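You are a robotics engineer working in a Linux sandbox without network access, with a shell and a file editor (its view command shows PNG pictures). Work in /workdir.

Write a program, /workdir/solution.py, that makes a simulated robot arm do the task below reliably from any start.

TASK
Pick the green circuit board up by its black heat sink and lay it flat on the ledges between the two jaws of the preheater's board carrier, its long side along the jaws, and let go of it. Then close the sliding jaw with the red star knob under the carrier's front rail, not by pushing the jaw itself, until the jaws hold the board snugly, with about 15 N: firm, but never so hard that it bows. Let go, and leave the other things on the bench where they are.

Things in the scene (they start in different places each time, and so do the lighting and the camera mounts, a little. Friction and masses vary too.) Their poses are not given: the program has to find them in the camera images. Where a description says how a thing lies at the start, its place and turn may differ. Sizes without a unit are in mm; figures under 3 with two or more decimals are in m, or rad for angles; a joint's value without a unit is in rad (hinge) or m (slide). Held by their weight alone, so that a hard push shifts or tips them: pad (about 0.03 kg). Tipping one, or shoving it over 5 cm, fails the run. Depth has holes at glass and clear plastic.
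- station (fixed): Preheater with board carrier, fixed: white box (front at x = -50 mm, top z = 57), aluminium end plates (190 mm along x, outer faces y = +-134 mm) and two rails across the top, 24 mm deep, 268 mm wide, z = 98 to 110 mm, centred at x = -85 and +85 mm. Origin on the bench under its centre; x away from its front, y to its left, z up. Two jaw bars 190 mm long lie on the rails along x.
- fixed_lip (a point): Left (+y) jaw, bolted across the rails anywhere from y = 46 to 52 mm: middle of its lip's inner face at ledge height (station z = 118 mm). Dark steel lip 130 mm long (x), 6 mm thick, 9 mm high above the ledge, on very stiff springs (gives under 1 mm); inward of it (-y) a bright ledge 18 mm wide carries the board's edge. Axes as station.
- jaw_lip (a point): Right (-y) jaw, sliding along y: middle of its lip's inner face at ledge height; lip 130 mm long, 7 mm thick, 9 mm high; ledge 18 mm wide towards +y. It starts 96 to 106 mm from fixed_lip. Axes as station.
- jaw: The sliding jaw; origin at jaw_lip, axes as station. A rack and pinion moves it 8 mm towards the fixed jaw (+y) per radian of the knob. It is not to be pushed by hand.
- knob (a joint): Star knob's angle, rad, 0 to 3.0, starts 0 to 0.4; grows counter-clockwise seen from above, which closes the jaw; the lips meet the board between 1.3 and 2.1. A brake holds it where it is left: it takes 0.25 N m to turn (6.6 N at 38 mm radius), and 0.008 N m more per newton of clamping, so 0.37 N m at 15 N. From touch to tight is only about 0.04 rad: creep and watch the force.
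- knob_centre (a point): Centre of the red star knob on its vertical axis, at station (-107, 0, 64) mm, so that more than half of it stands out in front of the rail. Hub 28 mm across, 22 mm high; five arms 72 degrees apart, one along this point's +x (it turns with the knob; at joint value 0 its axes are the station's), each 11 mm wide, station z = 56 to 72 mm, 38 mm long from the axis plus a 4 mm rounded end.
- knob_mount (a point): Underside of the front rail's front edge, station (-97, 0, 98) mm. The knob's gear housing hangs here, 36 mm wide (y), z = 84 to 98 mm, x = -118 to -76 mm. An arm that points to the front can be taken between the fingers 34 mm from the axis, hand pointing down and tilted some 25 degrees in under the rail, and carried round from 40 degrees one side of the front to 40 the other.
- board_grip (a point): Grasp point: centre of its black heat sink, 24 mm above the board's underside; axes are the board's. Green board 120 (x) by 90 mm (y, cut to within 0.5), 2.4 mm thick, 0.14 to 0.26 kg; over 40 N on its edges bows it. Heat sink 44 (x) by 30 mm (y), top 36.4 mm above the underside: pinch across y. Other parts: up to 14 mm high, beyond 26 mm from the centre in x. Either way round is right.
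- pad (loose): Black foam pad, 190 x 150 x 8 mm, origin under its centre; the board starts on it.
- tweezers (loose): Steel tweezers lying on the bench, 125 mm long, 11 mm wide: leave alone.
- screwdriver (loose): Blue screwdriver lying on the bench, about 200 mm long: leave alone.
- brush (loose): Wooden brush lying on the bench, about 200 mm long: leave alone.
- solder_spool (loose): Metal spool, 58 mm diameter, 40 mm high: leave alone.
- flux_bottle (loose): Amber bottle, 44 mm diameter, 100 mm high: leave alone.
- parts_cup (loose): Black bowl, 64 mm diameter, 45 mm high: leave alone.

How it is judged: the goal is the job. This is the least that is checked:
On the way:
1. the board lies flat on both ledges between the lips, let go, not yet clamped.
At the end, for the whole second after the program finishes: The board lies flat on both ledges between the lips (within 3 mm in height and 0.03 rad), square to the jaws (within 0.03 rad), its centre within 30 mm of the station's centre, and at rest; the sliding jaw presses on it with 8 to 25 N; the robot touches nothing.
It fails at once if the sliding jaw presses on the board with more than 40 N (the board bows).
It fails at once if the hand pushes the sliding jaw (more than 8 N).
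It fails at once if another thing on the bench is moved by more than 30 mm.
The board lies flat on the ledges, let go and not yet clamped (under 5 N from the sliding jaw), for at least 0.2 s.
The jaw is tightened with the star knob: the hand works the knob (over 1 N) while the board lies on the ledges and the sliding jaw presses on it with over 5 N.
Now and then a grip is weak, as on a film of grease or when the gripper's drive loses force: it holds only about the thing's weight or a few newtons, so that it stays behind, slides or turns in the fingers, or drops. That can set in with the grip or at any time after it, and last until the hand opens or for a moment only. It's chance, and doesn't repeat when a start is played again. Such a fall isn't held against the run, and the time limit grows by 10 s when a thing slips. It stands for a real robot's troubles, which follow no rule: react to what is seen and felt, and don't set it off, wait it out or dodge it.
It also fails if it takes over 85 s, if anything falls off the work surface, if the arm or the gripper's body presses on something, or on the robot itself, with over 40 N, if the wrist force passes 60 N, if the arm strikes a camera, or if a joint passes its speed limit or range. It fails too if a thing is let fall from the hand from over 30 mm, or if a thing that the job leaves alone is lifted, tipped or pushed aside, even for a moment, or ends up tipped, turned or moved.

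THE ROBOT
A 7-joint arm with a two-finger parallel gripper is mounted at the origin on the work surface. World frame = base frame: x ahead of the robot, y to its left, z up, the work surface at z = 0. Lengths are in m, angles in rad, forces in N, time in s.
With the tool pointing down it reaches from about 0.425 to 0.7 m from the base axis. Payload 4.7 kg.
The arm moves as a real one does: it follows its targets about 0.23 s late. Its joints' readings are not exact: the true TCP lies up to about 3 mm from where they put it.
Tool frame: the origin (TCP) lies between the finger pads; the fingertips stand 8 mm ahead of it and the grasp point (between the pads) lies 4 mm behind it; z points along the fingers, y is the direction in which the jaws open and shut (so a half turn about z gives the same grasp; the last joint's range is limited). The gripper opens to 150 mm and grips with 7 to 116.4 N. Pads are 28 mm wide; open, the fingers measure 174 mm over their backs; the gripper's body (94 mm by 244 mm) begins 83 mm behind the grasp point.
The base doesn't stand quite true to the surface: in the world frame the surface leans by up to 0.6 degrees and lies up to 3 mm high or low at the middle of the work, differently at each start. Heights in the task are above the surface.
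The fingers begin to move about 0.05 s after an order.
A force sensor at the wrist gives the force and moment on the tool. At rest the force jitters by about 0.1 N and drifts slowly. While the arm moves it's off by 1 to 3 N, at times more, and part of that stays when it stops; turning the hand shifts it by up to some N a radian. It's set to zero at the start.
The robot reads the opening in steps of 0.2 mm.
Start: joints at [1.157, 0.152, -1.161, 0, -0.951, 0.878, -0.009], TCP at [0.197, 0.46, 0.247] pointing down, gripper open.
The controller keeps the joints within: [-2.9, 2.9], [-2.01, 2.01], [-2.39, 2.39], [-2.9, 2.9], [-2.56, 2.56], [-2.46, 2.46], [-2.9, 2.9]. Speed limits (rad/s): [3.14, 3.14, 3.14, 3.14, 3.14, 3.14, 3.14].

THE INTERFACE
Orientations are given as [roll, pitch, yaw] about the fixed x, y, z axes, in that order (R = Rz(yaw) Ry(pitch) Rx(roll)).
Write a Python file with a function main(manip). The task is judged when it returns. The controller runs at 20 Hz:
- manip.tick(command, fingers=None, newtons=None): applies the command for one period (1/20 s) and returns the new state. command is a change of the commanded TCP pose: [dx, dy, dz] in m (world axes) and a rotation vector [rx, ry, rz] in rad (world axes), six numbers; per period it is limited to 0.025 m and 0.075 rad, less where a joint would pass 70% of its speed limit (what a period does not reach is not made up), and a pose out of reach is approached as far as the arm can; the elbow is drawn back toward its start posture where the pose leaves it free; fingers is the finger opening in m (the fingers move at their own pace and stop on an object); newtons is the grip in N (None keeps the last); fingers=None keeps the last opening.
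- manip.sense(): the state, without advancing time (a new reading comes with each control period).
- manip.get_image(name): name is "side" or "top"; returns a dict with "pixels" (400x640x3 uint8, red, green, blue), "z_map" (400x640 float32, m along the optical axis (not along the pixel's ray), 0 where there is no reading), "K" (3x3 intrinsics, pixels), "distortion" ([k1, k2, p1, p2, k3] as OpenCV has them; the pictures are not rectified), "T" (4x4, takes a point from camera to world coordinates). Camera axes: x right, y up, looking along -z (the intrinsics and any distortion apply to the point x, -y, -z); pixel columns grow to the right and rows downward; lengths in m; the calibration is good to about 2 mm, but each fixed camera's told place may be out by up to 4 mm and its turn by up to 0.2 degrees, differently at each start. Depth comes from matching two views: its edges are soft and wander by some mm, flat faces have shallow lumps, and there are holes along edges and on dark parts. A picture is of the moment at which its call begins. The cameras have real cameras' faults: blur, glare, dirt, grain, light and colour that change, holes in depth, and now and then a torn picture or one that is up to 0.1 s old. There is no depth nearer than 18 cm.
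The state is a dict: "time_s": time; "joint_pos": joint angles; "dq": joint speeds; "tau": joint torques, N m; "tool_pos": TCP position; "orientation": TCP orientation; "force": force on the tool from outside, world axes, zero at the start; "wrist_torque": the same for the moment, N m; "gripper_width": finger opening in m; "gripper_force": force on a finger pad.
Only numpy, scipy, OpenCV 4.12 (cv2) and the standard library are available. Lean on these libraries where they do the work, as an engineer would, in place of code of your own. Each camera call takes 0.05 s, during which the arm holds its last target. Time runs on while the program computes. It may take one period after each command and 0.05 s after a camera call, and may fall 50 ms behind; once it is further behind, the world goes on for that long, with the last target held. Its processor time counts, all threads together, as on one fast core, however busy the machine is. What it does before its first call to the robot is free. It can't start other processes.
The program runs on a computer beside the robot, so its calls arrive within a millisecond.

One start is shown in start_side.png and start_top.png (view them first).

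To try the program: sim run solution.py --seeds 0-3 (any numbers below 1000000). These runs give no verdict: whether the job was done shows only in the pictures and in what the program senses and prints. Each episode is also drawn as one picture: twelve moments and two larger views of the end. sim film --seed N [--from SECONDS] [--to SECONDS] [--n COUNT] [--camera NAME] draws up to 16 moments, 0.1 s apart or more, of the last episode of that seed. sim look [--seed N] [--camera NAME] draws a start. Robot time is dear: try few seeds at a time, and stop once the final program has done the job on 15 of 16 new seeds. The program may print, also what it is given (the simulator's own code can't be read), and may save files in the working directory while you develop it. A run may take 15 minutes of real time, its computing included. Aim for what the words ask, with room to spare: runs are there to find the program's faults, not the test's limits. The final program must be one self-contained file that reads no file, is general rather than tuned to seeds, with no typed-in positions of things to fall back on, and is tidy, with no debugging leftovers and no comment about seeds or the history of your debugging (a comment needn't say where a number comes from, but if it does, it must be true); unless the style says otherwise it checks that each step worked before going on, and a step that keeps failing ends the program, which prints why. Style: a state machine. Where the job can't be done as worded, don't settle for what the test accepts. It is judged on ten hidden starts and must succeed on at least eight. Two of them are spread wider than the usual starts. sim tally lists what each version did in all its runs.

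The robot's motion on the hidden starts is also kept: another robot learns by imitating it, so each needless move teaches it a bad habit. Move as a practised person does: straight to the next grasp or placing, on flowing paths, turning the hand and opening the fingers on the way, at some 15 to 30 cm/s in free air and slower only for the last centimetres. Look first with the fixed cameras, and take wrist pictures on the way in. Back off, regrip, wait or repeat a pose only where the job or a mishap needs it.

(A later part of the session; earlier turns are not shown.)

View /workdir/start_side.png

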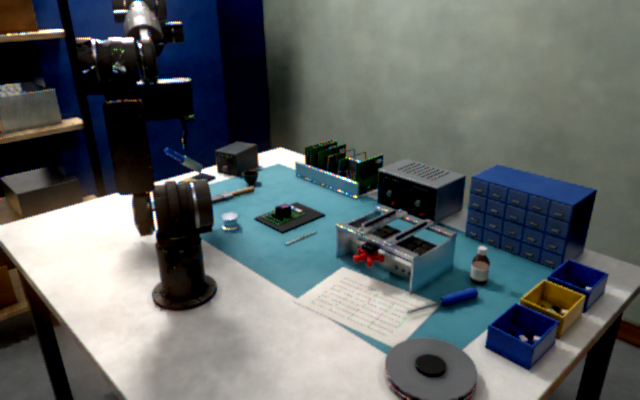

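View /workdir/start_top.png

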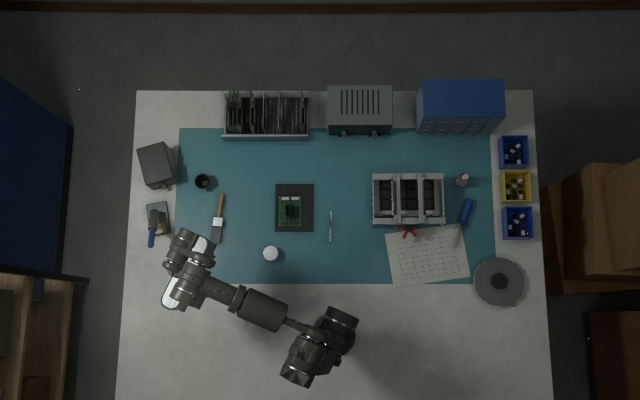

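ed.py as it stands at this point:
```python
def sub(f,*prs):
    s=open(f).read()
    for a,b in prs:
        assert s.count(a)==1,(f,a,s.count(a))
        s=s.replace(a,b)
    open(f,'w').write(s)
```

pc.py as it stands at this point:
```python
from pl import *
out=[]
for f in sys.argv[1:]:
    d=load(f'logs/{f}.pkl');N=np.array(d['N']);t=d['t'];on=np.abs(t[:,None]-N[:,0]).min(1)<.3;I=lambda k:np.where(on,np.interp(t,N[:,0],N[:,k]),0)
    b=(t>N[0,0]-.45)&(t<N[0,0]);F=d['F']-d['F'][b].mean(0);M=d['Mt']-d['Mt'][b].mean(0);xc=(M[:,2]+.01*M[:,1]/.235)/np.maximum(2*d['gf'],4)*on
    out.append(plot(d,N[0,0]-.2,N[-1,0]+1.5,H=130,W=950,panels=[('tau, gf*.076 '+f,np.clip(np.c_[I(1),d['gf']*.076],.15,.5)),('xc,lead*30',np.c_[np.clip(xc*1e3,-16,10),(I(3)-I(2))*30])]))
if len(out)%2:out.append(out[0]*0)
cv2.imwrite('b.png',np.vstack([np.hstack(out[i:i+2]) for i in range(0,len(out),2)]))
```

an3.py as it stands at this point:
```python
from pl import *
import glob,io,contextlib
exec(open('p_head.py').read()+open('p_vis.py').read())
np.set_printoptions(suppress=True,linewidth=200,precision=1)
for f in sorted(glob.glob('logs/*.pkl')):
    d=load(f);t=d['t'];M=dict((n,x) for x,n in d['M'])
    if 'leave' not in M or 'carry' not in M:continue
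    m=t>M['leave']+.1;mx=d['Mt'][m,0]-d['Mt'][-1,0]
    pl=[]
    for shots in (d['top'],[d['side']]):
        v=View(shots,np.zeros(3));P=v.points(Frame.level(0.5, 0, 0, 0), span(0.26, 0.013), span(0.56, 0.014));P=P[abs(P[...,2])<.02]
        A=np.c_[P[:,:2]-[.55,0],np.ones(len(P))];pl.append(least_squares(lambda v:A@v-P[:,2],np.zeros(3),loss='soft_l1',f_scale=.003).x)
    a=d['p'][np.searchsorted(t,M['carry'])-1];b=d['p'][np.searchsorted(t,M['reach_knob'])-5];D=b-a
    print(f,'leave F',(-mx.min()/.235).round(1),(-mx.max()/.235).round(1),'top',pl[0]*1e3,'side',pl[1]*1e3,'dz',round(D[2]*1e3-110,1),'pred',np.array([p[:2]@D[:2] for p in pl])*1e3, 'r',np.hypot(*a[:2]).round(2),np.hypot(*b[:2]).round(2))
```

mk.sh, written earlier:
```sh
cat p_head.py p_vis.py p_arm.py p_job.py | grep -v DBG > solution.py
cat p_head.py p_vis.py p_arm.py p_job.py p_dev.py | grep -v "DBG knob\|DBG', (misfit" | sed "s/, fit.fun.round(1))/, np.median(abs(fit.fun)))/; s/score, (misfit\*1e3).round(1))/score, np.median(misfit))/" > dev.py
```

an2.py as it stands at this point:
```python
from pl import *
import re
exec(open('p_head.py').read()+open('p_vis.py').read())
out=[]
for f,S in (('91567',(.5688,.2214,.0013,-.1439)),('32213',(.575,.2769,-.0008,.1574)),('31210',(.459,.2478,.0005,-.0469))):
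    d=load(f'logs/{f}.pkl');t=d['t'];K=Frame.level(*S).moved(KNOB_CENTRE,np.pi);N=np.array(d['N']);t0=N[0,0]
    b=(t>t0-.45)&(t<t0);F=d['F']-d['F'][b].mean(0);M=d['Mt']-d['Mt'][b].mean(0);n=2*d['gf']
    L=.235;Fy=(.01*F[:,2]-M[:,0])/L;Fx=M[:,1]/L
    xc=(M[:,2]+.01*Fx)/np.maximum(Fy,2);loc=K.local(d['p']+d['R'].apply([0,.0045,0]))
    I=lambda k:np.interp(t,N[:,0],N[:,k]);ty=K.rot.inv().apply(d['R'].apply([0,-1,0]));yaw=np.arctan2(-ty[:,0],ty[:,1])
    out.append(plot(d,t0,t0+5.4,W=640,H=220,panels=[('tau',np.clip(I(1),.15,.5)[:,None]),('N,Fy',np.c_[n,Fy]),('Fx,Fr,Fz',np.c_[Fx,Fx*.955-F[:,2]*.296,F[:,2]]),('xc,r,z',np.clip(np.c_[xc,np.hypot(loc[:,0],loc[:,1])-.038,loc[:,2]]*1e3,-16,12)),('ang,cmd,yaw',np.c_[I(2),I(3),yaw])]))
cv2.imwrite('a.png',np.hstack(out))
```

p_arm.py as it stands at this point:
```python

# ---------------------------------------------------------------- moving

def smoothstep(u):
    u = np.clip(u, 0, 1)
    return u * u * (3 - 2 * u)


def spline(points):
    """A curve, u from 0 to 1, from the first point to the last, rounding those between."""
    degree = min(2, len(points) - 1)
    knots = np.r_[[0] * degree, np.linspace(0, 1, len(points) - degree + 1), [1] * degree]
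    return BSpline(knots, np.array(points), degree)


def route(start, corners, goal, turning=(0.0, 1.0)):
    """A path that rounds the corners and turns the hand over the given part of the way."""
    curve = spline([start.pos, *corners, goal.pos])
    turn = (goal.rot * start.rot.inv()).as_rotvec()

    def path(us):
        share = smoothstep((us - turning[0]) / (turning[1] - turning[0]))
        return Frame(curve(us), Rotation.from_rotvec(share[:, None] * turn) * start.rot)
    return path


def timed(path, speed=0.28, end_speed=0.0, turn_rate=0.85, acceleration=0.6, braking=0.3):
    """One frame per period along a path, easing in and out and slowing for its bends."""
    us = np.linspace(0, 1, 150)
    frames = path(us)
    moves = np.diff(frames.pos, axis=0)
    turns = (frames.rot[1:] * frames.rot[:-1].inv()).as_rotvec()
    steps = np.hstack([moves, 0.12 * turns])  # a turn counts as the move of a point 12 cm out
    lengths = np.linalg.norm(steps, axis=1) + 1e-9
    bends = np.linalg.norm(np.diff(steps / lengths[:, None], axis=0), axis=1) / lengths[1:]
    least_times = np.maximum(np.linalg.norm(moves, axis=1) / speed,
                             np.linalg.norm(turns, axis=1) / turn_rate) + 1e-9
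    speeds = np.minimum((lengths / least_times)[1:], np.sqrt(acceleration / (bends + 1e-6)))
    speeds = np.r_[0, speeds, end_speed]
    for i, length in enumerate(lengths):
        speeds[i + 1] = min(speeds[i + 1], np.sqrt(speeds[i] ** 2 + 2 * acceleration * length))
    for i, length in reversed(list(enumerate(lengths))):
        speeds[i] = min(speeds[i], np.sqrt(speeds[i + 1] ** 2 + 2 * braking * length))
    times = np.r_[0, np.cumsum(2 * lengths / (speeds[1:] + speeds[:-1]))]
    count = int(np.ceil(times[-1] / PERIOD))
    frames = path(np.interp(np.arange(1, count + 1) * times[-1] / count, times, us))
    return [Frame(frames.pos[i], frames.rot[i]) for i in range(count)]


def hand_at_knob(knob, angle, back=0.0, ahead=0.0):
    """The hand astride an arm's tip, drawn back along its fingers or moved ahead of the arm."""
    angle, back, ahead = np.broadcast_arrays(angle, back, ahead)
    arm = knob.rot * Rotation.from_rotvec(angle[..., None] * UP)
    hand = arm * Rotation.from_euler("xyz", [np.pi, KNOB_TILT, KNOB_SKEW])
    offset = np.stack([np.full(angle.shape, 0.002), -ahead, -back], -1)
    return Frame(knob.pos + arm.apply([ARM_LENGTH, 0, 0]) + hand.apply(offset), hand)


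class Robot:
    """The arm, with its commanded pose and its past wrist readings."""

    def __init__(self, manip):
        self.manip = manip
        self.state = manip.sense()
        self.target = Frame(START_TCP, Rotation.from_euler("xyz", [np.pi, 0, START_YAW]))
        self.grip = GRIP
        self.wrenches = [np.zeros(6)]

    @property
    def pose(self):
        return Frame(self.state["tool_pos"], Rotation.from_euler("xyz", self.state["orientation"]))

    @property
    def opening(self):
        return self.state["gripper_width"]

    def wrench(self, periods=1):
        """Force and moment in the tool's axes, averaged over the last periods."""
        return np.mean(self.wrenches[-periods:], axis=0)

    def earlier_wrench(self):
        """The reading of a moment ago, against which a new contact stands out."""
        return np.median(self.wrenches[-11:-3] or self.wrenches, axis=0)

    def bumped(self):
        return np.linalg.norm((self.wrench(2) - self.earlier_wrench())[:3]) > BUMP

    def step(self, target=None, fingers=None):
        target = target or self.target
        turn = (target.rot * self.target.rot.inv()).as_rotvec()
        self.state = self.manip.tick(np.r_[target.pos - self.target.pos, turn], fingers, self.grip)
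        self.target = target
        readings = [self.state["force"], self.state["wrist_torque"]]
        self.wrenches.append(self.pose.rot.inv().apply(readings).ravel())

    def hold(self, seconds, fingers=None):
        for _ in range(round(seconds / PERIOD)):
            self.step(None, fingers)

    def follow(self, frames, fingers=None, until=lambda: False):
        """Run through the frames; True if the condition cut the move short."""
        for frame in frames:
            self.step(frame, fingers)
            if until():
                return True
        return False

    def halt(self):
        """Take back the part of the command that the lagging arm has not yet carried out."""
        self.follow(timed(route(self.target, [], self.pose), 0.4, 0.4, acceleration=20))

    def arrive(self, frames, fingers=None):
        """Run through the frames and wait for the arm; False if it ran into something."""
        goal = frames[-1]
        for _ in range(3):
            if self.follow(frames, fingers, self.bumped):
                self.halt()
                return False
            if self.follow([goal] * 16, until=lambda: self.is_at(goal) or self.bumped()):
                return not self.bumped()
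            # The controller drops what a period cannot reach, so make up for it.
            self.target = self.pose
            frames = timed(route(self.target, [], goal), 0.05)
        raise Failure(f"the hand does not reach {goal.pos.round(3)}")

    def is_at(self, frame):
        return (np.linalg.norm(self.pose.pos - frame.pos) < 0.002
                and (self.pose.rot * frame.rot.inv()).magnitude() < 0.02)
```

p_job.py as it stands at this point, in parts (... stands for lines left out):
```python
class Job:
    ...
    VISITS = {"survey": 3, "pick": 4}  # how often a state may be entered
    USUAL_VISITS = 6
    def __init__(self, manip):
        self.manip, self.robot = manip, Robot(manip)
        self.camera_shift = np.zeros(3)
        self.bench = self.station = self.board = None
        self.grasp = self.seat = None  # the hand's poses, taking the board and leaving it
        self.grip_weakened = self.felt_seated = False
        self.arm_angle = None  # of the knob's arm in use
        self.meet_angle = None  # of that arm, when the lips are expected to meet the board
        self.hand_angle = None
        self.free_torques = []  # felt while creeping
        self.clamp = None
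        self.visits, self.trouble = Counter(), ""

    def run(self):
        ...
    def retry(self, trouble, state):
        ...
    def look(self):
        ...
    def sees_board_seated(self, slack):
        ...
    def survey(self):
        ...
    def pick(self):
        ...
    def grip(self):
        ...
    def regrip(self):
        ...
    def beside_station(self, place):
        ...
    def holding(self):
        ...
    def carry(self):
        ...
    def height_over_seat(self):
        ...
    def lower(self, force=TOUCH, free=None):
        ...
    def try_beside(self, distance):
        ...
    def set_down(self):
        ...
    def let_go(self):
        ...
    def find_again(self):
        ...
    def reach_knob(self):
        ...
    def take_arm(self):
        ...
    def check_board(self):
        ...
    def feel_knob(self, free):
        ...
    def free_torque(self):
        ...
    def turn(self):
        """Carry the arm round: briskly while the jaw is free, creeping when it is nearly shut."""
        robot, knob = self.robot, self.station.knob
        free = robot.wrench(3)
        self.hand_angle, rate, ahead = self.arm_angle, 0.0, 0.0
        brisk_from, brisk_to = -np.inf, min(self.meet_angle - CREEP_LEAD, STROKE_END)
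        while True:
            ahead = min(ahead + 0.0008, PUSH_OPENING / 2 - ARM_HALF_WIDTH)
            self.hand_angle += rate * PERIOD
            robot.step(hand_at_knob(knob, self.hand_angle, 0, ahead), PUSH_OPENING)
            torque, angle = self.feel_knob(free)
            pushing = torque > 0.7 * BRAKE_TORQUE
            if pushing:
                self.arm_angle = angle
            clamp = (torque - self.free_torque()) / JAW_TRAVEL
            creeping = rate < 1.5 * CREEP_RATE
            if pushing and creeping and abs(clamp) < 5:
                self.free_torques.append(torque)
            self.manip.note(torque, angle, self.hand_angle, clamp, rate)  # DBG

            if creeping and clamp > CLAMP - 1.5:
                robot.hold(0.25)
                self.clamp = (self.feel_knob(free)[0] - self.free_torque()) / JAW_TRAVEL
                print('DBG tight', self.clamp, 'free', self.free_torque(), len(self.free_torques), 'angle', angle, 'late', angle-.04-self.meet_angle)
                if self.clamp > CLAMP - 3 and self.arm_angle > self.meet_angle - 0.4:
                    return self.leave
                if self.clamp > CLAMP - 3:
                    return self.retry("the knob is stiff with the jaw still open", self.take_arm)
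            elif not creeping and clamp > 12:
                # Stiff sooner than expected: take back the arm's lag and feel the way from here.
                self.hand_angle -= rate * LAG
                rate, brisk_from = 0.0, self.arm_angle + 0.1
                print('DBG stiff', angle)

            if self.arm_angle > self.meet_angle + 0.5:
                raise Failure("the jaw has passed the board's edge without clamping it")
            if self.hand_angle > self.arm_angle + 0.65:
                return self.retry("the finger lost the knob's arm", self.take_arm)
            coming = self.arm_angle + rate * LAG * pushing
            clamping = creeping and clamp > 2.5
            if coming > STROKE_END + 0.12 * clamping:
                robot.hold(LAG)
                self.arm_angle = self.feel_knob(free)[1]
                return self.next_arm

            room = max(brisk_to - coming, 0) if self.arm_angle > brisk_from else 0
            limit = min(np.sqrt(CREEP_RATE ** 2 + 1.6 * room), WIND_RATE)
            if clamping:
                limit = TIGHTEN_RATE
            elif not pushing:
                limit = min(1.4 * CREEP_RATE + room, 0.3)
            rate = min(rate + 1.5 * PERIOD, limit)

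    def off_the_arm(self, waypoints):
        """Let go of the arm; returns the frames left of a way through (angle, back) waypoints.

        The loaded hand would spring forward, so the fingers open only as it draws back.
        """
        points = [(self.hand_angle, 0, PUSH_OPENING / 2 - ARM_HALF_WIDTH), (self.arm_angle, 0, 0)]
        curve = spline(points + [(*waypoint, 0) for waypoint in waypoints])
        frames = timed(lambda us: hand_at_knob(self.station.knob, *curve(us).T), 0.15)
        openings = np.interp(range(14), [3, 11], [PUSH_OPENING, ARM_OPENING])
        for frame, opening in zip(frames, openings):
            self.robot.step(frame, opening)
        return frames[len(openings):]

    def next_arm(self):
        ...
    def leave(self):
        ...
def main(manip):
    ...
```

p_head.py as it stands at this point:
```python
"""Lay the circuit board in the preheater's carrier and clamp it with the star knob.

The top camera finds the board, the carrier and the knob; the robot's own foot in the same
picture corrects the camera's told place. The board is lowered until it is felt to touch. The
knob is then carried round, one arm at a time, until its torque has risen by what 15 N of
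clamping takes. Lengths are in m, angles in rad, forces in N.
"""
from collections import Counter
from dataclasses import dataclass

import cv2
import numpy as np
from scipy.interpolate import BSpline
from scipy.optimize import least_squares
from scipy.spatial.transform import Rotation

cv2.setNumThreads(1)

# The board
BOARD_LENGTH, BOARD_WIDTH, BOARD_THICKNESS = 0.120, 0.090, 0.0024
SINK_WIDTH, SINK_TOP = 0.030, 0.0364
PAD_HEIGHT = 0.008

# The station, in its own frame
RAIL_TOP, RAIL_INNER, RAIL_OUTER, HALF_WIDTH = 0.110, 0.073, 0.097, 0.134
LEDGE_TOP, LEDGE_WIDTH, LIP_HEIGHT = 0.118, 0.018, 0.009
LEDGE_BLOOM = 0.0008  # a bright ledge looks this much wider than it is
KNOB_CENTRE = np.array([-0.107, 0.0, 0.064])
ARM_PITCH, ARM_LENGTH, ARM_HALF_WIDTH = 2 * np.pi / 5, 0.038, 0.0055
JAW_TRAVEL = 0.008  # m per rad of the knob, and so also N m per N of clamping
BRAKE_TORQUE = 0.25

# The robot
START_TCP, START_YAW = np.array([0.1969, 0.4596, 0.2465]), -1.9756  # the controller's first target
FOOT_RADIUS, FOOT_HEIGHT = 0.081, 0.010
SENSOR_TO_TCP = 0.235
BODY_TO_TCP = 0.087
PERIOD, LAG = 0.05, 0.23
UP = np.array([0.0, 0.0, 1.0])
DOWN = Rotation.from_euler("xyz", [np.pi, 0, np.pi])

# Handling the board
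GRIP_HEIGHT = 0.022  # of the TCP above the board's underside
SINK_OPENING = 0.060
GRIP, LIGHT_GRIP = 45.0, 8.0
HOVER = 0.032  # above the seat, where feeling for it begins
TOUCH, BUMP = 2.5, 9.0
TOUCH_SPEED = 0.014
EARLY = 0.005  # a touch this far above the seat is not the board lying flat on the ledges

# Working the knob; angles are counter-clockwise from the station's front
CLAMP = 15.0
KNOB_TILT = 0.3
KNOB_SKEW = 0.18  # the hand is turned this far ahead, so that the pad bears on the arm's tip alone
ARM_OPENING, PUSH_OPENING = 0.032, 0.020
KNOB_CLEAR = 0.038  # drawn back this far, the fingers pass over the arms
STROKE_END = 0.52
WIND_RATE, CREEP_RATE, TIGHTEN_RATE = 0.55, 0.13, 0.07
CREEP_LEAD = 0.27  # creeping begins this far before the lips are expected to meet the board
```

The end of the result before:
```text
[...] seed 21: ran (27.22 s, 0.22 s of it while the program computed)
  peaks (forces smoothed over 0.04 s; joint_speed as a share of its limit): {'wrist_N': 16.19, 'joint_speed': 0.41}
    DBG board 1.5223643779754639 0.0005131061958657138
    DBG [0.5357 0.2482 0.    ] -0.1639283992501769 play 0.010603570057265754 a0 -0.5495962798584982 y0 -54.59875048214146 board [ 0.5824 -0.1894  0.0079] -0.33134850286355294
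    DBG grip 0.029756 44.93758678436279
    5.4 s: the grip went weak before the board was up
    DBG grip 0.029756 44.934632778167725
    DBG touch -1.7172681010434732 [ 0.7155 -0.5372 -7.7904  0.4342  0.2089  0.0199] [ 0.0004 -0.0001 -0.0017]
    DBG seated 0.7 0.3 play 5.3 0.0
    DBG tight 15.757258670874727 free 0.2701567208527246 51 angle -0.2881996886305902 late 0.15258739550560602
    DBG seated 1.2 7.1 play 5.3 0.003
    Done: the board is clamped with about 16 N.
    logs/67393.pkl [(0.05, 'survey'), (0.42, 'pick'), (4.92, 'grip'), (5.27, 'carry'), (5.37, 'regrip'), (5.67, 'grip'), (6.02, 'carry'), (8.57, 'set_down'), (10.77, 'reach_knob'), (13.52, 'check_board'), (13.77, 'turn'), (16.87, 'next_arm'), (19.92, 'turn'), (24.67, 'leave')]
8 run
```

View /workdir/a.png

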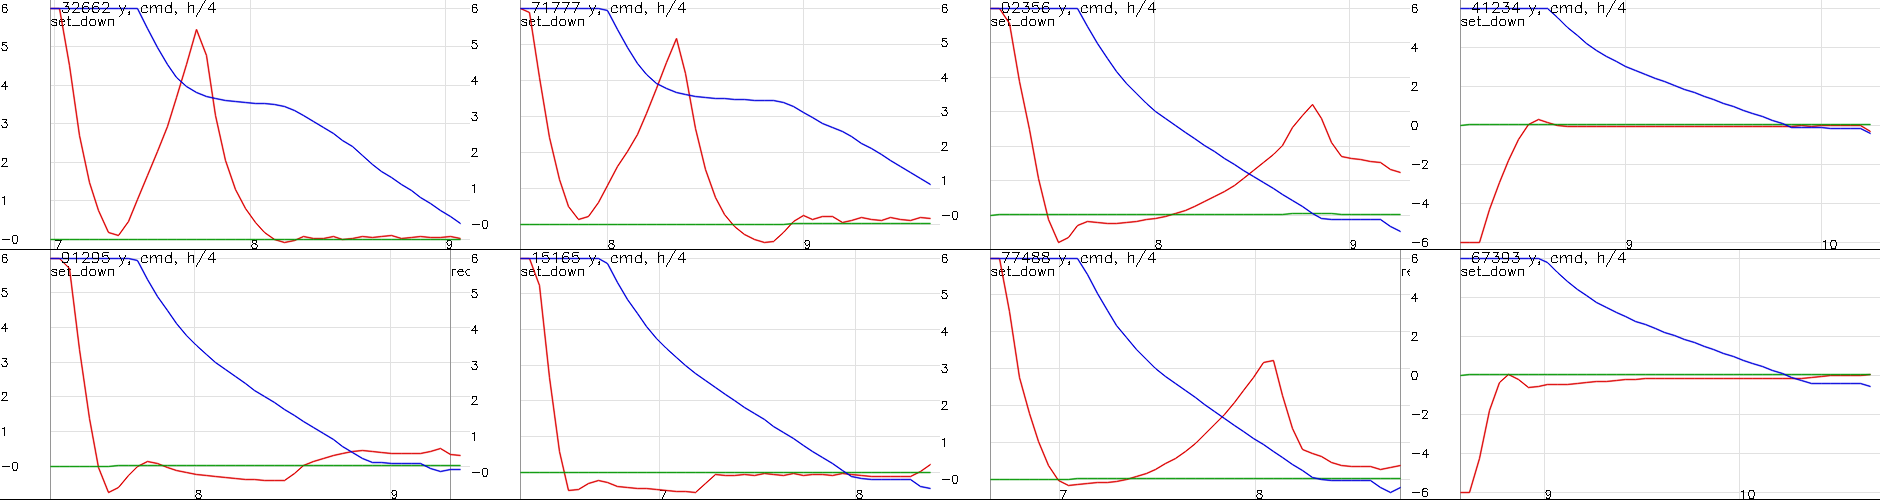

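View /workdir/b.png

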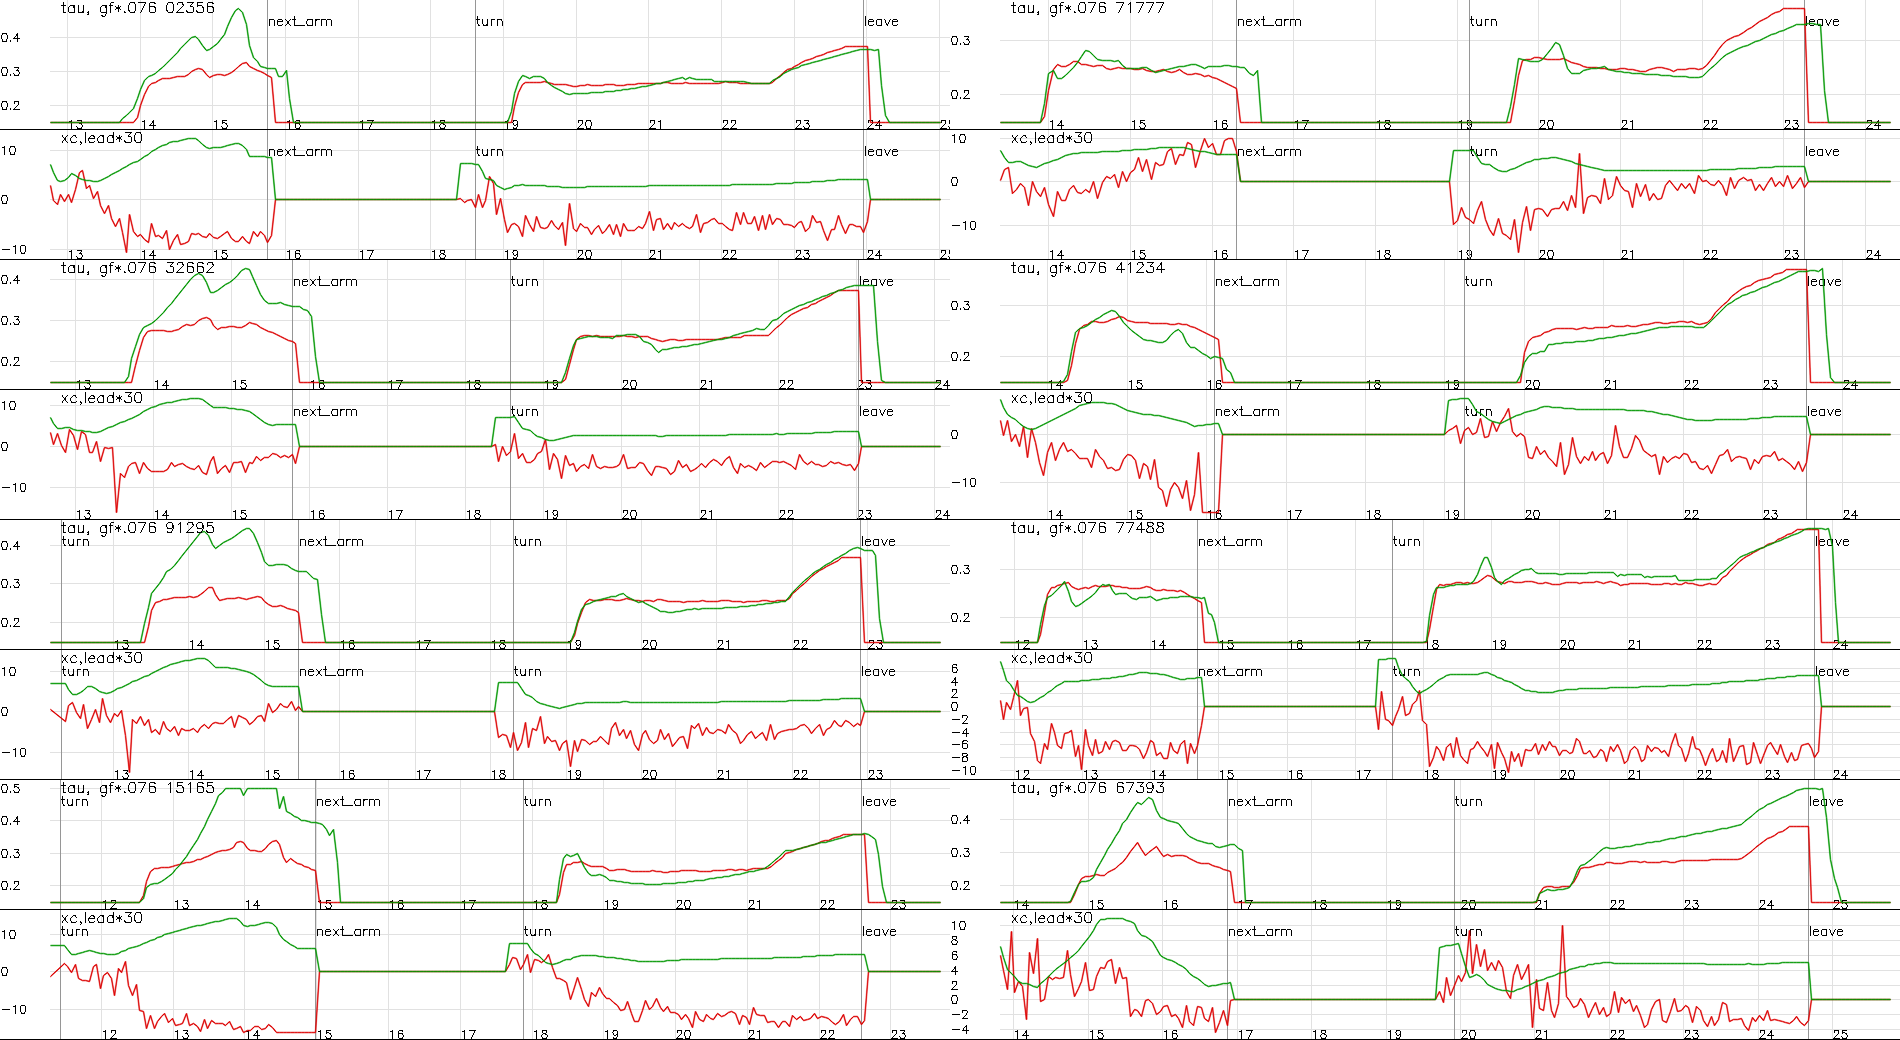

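```bash
cd /workdir; sed -i "s/for f,S in .*/for f,S in eval(sys.argv[1]):/; s/('ang,cmd,yaw',np.c_\[I(2),I(3),yaw\])/('yaw-ang',np.c_[yaw-I(2),I(5)])/; s/t0+5.4/t0+3.6/;s/W=640/W=475/" an2.py; python3 an2.py "[('15165',(.5188,-.2165,.0018,.0073)),('02356',(.5905,-.2627,0,.0363)),('67393',(.5357,.2482,0,-.1639)),('41234',(.6037,.2404,.0022,-.054))]"
```

View /workdir/a.png

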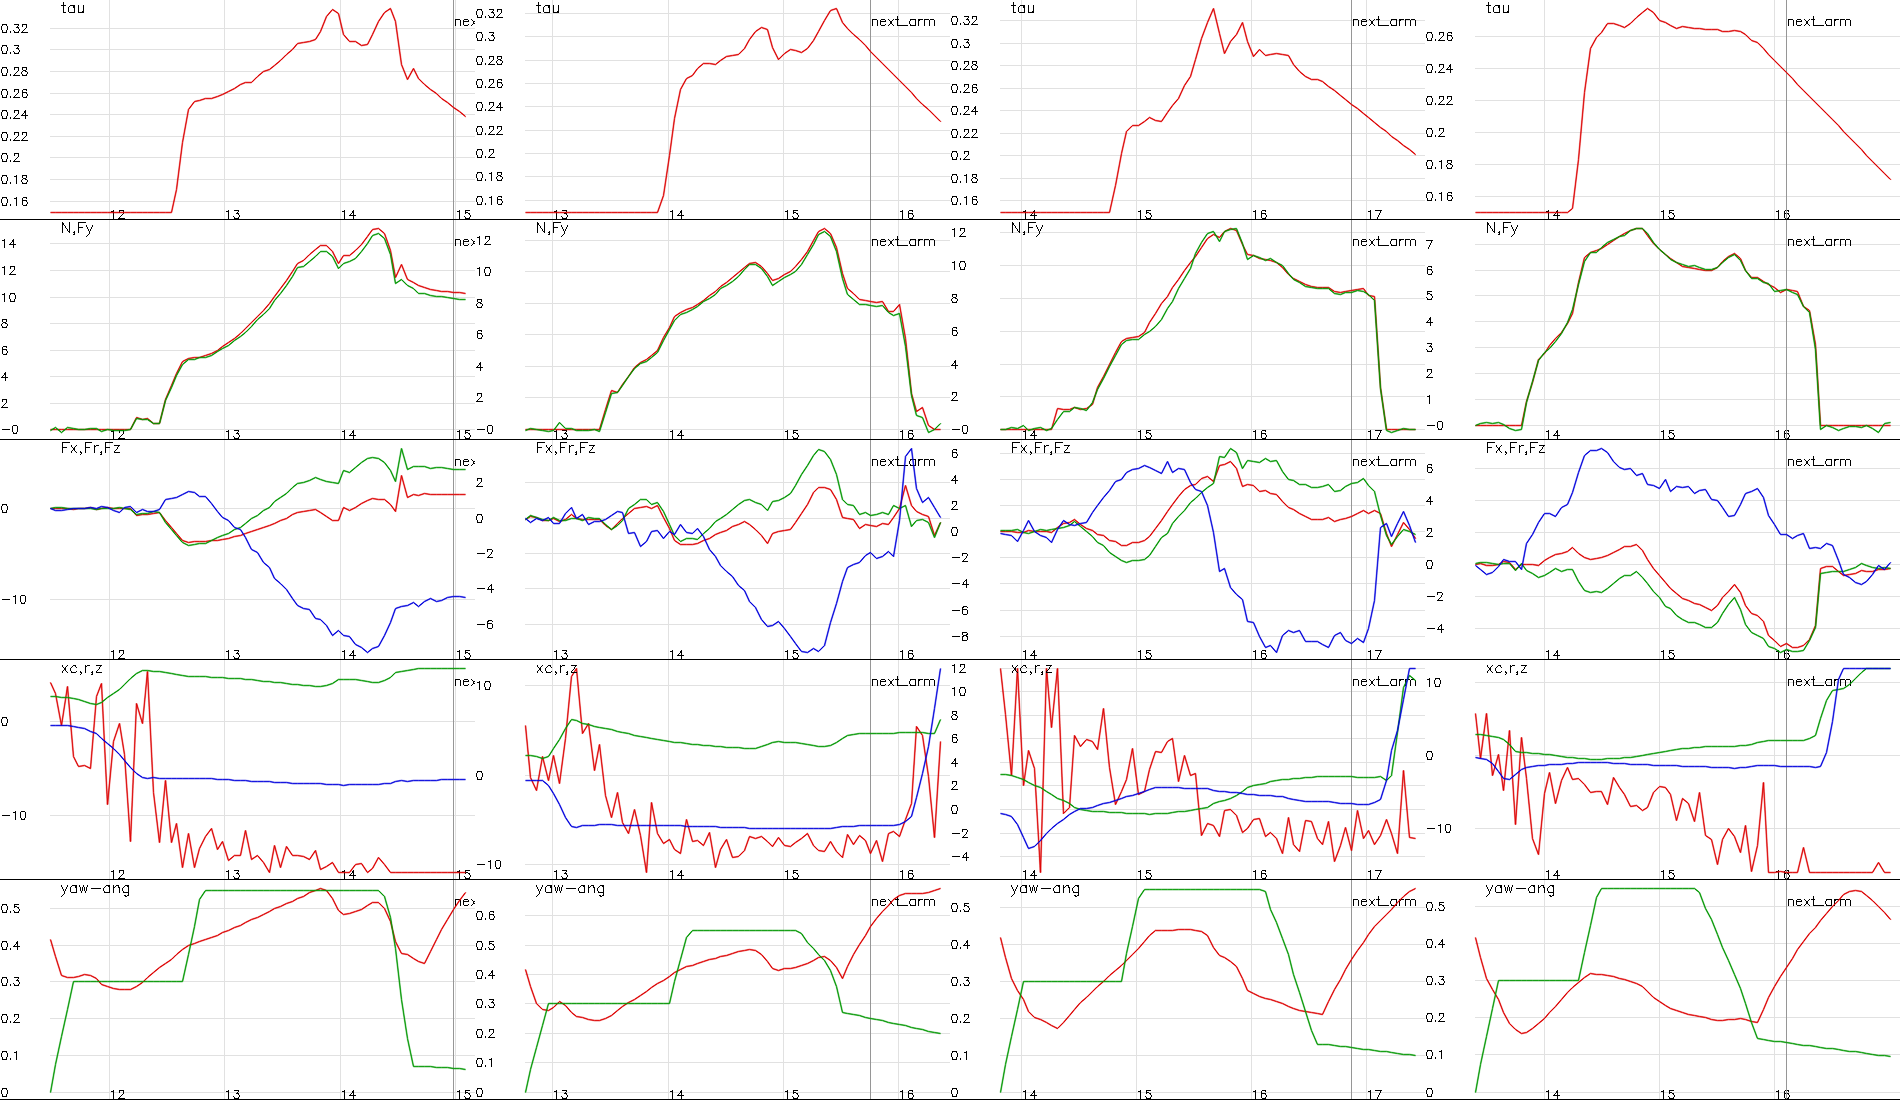

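```bash
cd /workdir; python3 - <<'E'
from ed import sub
sub('p_arm.py',("angle, back=0.0, ahead=0.0):","angle, back=0.0, ahead=0.0, skew=KNOB_SKEW):"),
('''    angle, back, ahead = np.broadcast_arrays(angle, back, ahead)
''','''    angle, back, ahead, skew = np.broadcast_arrays(angle, back, ahead, skew)
'''),
('''    hand = arm * Rotation.from_euler("xyz", [np.pi, KNOB_TILT, KNOB_SKEW])
''','''    hand = (arm * Rotation.from_rotvec(skew[..., None] * UP)
            * Rotation.from_euler("xy", [np.pi, KNOB_TILT]))
'''),("np.full(angle.shape, 0.002)","np.full(angle.shape, 0.001)"))
sub('p_job.py',("        self.hand_angle = None\n","        self.hand_angle = self.skew = None  # as last commanded while turning\n"),
("self.hand_angle, rate, ahead = self.arm_angle, 0.0, 0.0","self.hand_angle, self.skew, rate, ahead = self.arm_angle, KNOB_SKEW, 0.0, 0.0"),
("self.hand_angle, 0, ahead), PUSH","self.hand_angle, 0, ahead, self.skew), PUSH"),
('''            room = max(''','''            if pushing and not clamping:
                # A hand that gives way is turned further ahead of the arm, and could wedge on it.
                skew = np.clip(1.3 * KNOB_SKEW - (self.hand_angle - coming), -0.05, KNOB_SKEW)
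                self.skew += np.clip(0.15 * (skew - self.skew), -rate * PERIOD / 2, rate * PERIOD / 2)

            room = max('''),
('''        points = [(self.hand_angle, 0, PUSH_OPENING / 2 - ARM_HALF_WIDTH), (self.arm_angle, 0, 0)]
        curve = spline(points + [(*waypoint, 0) for waypoint in waypoints])
''','''        curve = spline([(self.hand_angle, 0, PUSH_OPENING / 2 - ARM_HALF_WIDTH, self.skew)]
                       + [(*point, 0, KNOB_SKEW) for point in [(self.arm_angle, 0), *waypoints]])
'''))
E
sh mk.sh; sim run dev.py --seeds 20,21,6,22 | grep -v "drawn\|printed\|DBG board\|DBG grip" | tee out.txt; python3 pc.py $(grep -o 'logs/[0-9]*' out.txt | cut -c6-); python3 an3.py | grep -f <(grep -o 'logs/[0-9]*' out.txt) | cut -c1-40
```

View /workdir/b.png

```text
seed 20: ran (25.06 s, 0.31 s of it while the program computed)
  peaks (forces smoothed over 0.04 s; joint_speed as a share of its limit): {'wrist_N': 22.99, 'joint_speed': 0.45}
    DBG [ 0.5188 -0.2165  0.0018] 0.007306222027397563 play 0.01492127568148735 a0 -0.5782526216698738 y0 -55.007357378393586 board [0.4996 0.0785 0.0071] 0.24310049483893284
    DBG touch -0.7902274064218173 [ 0.2591 -0.2538 -7.7005 -0.1648 -0.0201 -0.0031] [ 0.     -0.0001 -0.0008]
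    DBG seated 1.6 0.0 play 7.5 0.012
    DBG tight 15.511294258507835 free 0.2517749297967356 42 angle -0.0048874133735971985 late -0.07515719045372488
    DBG seated 2.7 6.9 play 7.5 0.005
    Done: the board is clamped with about 16 N.
    logs/15165.pkl [(0.05, 'survey'), (0.46, 'pick'), (3.86, 'grip'), (4.21, 'carry'), (6.31, 'set_down'), (8.46, 'reach_knob'), (11.21, 'check_board'), (11.46, 'turn'), (14.91, 'next_arm'), (17.71, 'turn'), (22.51, 'leave')]
seed 21: ran (26.59 s, 0.24 s of it while the program computed)
  peaks (forces smoothed over 0.04 s; joint_speed as a share of its limit): {'wrist_N': 15.87, 'joint_speed': 0.41}
    DBG [0.5357 0.2482 0.    ] -0.1639283992501769 play 0.010603570057265754 a0 -0.5495962798584982 y0 -54.59875048214146 board [ 0.5824 -0.1894  0.0079] -0.33134850286355294
    DBG touch -1.7230428847412327 [ 1.0959 -0.439  -7.7369  0.4423  0.1986  0.0074] [ 0.0004 -0.0001 -0.0017]
    DBG seated 0.6 0.3 play 5.3 0.002
    DBG tight 16.58362396150128 free 0.2686316774747909 51 angle -0.29840028292300436 late 0.14238680121319186
    DBG seated 1.4 7.1 play 5.3 0.003
    Done: the board is clamped with about 17 N.
    logs/67393.pkl [(0.05, 'survey'), (0.44, 'pick'), (4.94, 'grip'), (5.29, 'carry'), (7.84, 'set_down'), (10.04, 'reach_knob'), (12.79, 'check_board'), (13.04, 'turn'), (16.14, 'next_arm'), (19.14, 'turn'), (24.09, 'leave')]
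seed 6: ran (26.85 s, 0.2 s of it while the program computed)
  peaks (forces smoothed over 0.04 s; joint_speed as a share of its limit): {'wrist_N': 20.56, 'joint_speed': 0.45}
    DBG [0.459  0.2478 0.0005] -0.04688313400397233 play 0.010588509225112758 a0 -0.5655550594130193 y0 -54.17781742247039 board [ 0.546  -0.1222  0.008 ] -0.3154750813173827
    DBG touch 0.7456521780047076 [  2.0508  -0.9541 -13.466    0.3346   0.3774   0.0075] [0.     0.     0.0007]
    DBG seated 0.9 4.3 play 5.3 0.034
    DBG stiff 0.050578189489404804
    DBG tight 16.805271110498442 free 0.24681985711656593 56 angle -0.3952406762978515 late 0.06338779141199047
    DBG seated 1.2 6.5 play 5.3 0.043
    Done: the board is clamped with about 17 N.
    logs/31210.pkl [(0.05, 'survey'), (0.4, 'pick'), (4.65, 'grip'), (5.0, 'carry'), (7.35, 'set_down'), (9.45, 'reach_knob'), (12.2, 'check_board'), (12.45, 'turn'), (16.65, 'next_arm'), (20.55, 'turn'), (24.35, 'leave')]
seed 22: ran (24.37 s, 0.12 s of it while the program computed)
  peaks (forces smoothed over 0.04 s; joint_speed as a share of its limit): {'wrist_N': 15.61, 'joint_speed': 0.44}
    DBG [ 0.5889 -0.1593 -0.0001] 0.058551260971836355 play 0.013850018895356739 a0 -0.5791039200967149 y0 -54.021529652682 board [0.5008 0.2225 0.0081] 0.3272177218499477
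    DBG touch 0.8016481613319637 [ 2.0134  0.5443 -9.9418 -0.2201  0.5006 -0.0063] [ 0.0001 -0.0003  0.0008]
    DBG seated 0.7 -1.6 play 6.9 0.0
    DBG tight 15.908532451287586 free 0.26095532256780485 50 angle -0.07878339946399461 late -0.014294779850954703
    DBG seated 1.4 7.0 play 6.9 0.006
    Done: the board is clamped with about 16 N.
    logs/77935.pkl [(0.05, 'survey'), (0.33, 'pick'), (3.38, 'grip'), (3.73, 'carry'), (6.12, 'set_down'), (8.18, 'reach_knob'), (10.88, 'check_board'), (11.12, 'turn'), (14.43, 'next_arm'), (17.23, 'turn'), (21.88, 'leave')]
4 run
logs/15165.pkl leave F 9.9 -0.6 top [ 2.
logs/31210.pkl leave F 8.9 -0.2 top [-5.
logs/67393.pkl leave F 12.6 -0.2 top [-7
logs/77935.pkl leave F 9.6 -0.4 top [-7.
```

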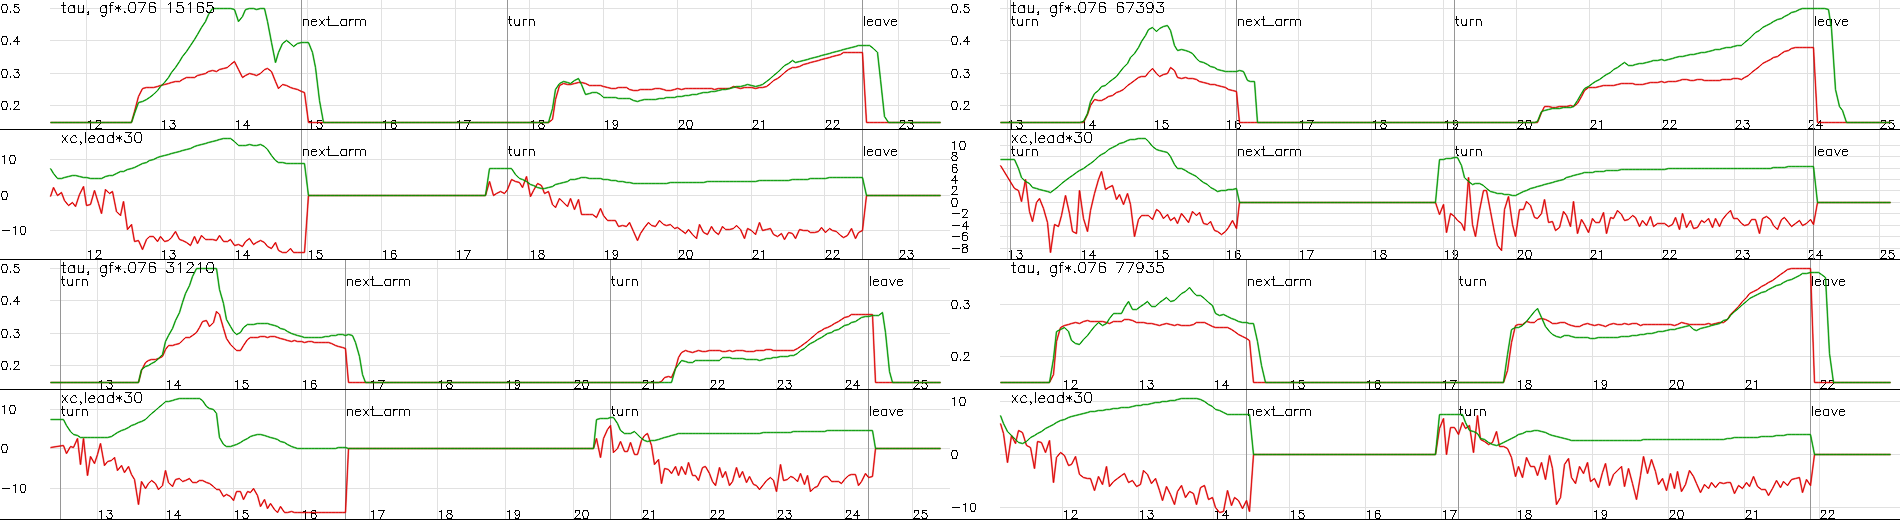

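```bash
cd /workdir; python3 - <<'E'
from ed import sub
sub('p_arm.py',("angle, back=0.0, ahead=0.0, skew=KNOB_SKEW):","angle, back=0.0, ahead=0.0):"),
("angle, back, ahead, skew = np.broadcast_arrays(angle, back, ahead, skew)","angle, back, ahead = np.broadcast_arrays(angle, back, ahead)"),
('''    hand = (arm * Rotation.from_rotvec(skew[..., None] * UP)
            * Rotation.from_euler("xy", [np.pi, KNOB_TILT]))
''','''    hand = arm * Rotation.from_euler("xyz", [np.pi, KNOB_TILT, KNOB_SKEW])
'''))
s=open('p_job.py').read();a=s.index("            if pushing and not clamping:");b=s.index("            room = max(");open('p_job.py','w').write(s[:a]+s[b:])
sub('p_job.py',("self.hand_angle = self.skew = None  # as","self.hand_angle = None  # as"),
("self.hand_angle, self.skew, rate, ahead = self.arm_angle, KNOB_SKEW, 0.0, 0.0","self.hand_angle, rate, ahead = self.arm_angle, 0.0, 0.0"),
("0, ahead, self.skew), PUSH","0, ahead), PUSH"),
('''        curve = spline([(self.hand_angle, 0, PUSH_OPENING / 2 - ARM_HALF_WIDTH, self.skew)]
                       + [(*point, 0, KNOB_SKEW) for point in [(self.arm_angle, 0), *waypoints]])
''','''        points = [(self.hand_angle, 0, PUSH_OPENING / 2 - ARM_HALF_WIDTH), (self.arm_angle, 0, 0)]
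        curve = spline(points + [(*waypoint, 0) for waypoint in waypoints])
'''),
("limit = min(1.4 * CREEP_RATE + room, 0.3)","limit = 1.4 * CREEP_RATE"),("rate + 1.5 * PERIOD","rate + 0.9 * PERIOD"))
sub('p_head.py',("= 0.55, 0.13, 0.07","= 0.5, 0.13, 0.07"))
E
sh mk.sh; sim run dev.py --seeds 20,6,3,23 | grep -v "drawn\|printed\|DBG board\|DBG grip" | tee out.txt; python3 pc.py $(grep -o 'logs/[0-9]*' out.txt | cut -c6-)
```

View /workdir/b.png

```text
seed 20: ran (25.82 s, 0.27 s of it while the program computed)
  peaks (forces smoothed over 0.04 s; joint_speed as a share of its limit): {'wrist_N': 15.87, 'joint_speed': 0.44}
    DBG [ 0.5188 -0.2165  0.0018] 0.007306222027397563 play 0.01492127568148735 a0 -0.5782526216698738 y0 -55.007357378393586 board [0.4996 0.0785 0.0071] 0.24310049483893284
    DBG touch -1.3696755733786925 [-0.2402  0.182  -3.1421  0.0873 -0.0031  0.0115] [ 0.     -0.     -0.0014]
    DBG seated 2.7 0.4 play 7.5 0.003
    DBG tight 15.576126147063205 free 0.25096643663676405 44 angle -0.004289721698642583 late -0.07455949877877027
    DBG seated 2.5 6.8 play 7.5 0.001
    Done: the board is clamped with about 16 N.
    logs/15165.pkl [(0.05, 'survey'), (0.42, 'pick'), (3.82, 'grip'), (4.17, 'carry'), (6.27, 'set_down'), (8.42, 'reach_knob'), (11.17, 'check_board'), (11.42, 'turn'), (15.37, 'next_arm'), (18.22, 'turn'), (23.22, 'leave')]
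seed 6: ran (27.02 s, 0.23 s of it while the program computed)
  peaks (forces smoothed over 0.04 s; joint_speed as a share of its limit): {'wrist_N': 15.97, 'joint_speed': 0.45}
    DBG [0.459  0.2478 0.0005] -0.04688313400397233 play 0.010588509225112758 a0 -0.5655550594130193 y0 -54.17781742247039 board [ 0.546  -0.1222  0.008 ] -0.3154750813173827
    DBG touch 0.7606388355967109 [  1.3346  -0.611  -10.142    0.2599   0.2226   0.0159] [0.     0.     0.0008]
    DBG seated 0.6 4.1 play 5.3 0.005
    DBG tight 17.3854202003119 free 0.27245092629696055 64 angle -0.3802437311858663 late 0.07838473652397565
    DBG seated -0.4 5.3 play 5.3 0.011
    Done: the board is clamped with about 17 N.
    logs/31210.pkl [(0.05, 'survey'), (0.42, 'pick'), (4.67, 'grip'), (5.03, 'carry'), (7.38, 'set_down'), (9.43, 'reach_knob'), (12.18, 'check_board'), (12.43, 'turn'), (16.88, 'next_arm'), (20.18, 'turn'), (24.43, 'leave')]
seed 3: ran (26.87 s, 0.23 s of it while the program computed)
  peaks (forces smoothed over 0.04 s; joint_speed as a share of its limit): {'wrist_N': 16.17, 'joint_speed': 0.41}
    DBG [ 0.5905 -0.2627 -0.0001] 0.03625569285000196 play 0.00993076238556595 a0 -0.36529262608429236 y0 -54.53734917788323 board [0.5347 0.1986 0.0082] -0.42794343538826995
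    DBG touch -0.5551905718076677 [-1.1386  1.5799 -8.0564 -0.381  -0.0965 -0.0057] [ 0.0006  0.0015 -0.0006]
    DBG seated 4.7 2.4 play 5.0 0.028
    DBG tight 15.566606208302566 free 0.26015592674337434 78 angle -0.18831701988668478 late 0.15226736943778102
    DBG seated 4.7 5.6 play 5.0 0.009
    Done: the board is clamped with about 16 N.
    logs/02356.pkl [(0.05, 'survey'), (0.42, 'pick'), (4.17, 'grip'), (4.53, 'carry'), (7.17, 'set_down'), (9.32, 'reach_knob'), (12.47, 'check_board'), (12.72, 'turn'), (15.97, 'next_arm'), (18.77, 'turn'), (24.38, 'leave')]
seed 23: ran (27.44 s, 0.19 s of it while the program computed)
  peaks (forces smoothed over 0.04 s; joint_speed as a share of its limit): {'wrist_N': 11.04, 'joint_speed': 0.45}
    DBG [ 0.5585  0.1231 -0.0006] -0.15577069335378887 play 0.010779007742802466 a0 -0.36145637007295983 y0 -54.14614373038456 board [ 0.65   -0.1451  0.0091] 0.04922043676247586
    DBG touch 0.09090482468454564 [  1.7811   0.1334 -10.1249   0.4231   0.2243   0.0432] [0.0003 0.     0.0001]
    DBG seated 1.0 -1.0 play 5.4 0.012
    DBG tight 16.17594879787557 free 0.24439493389269726 58 angle -0.18116277216696988 late 0.04955469149159908
    DBG seated 1.5 6.0 play 5.4 0.008
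    Done: the board is clamped with about 16 N.
    logs/95158.pkl [(0.05, 'survey'), (0.39, 'pick'), (4.84, 'grip'), (5.19, 'carry'), (7.89, 'set_down'), (9.99, 'reach_knob'), (13.04, 'check_board'), (13.29, 'turn'), (16.59, 'next_arm'), (19.39, 'turn'), (24.84, 'leave')]
4 run
```

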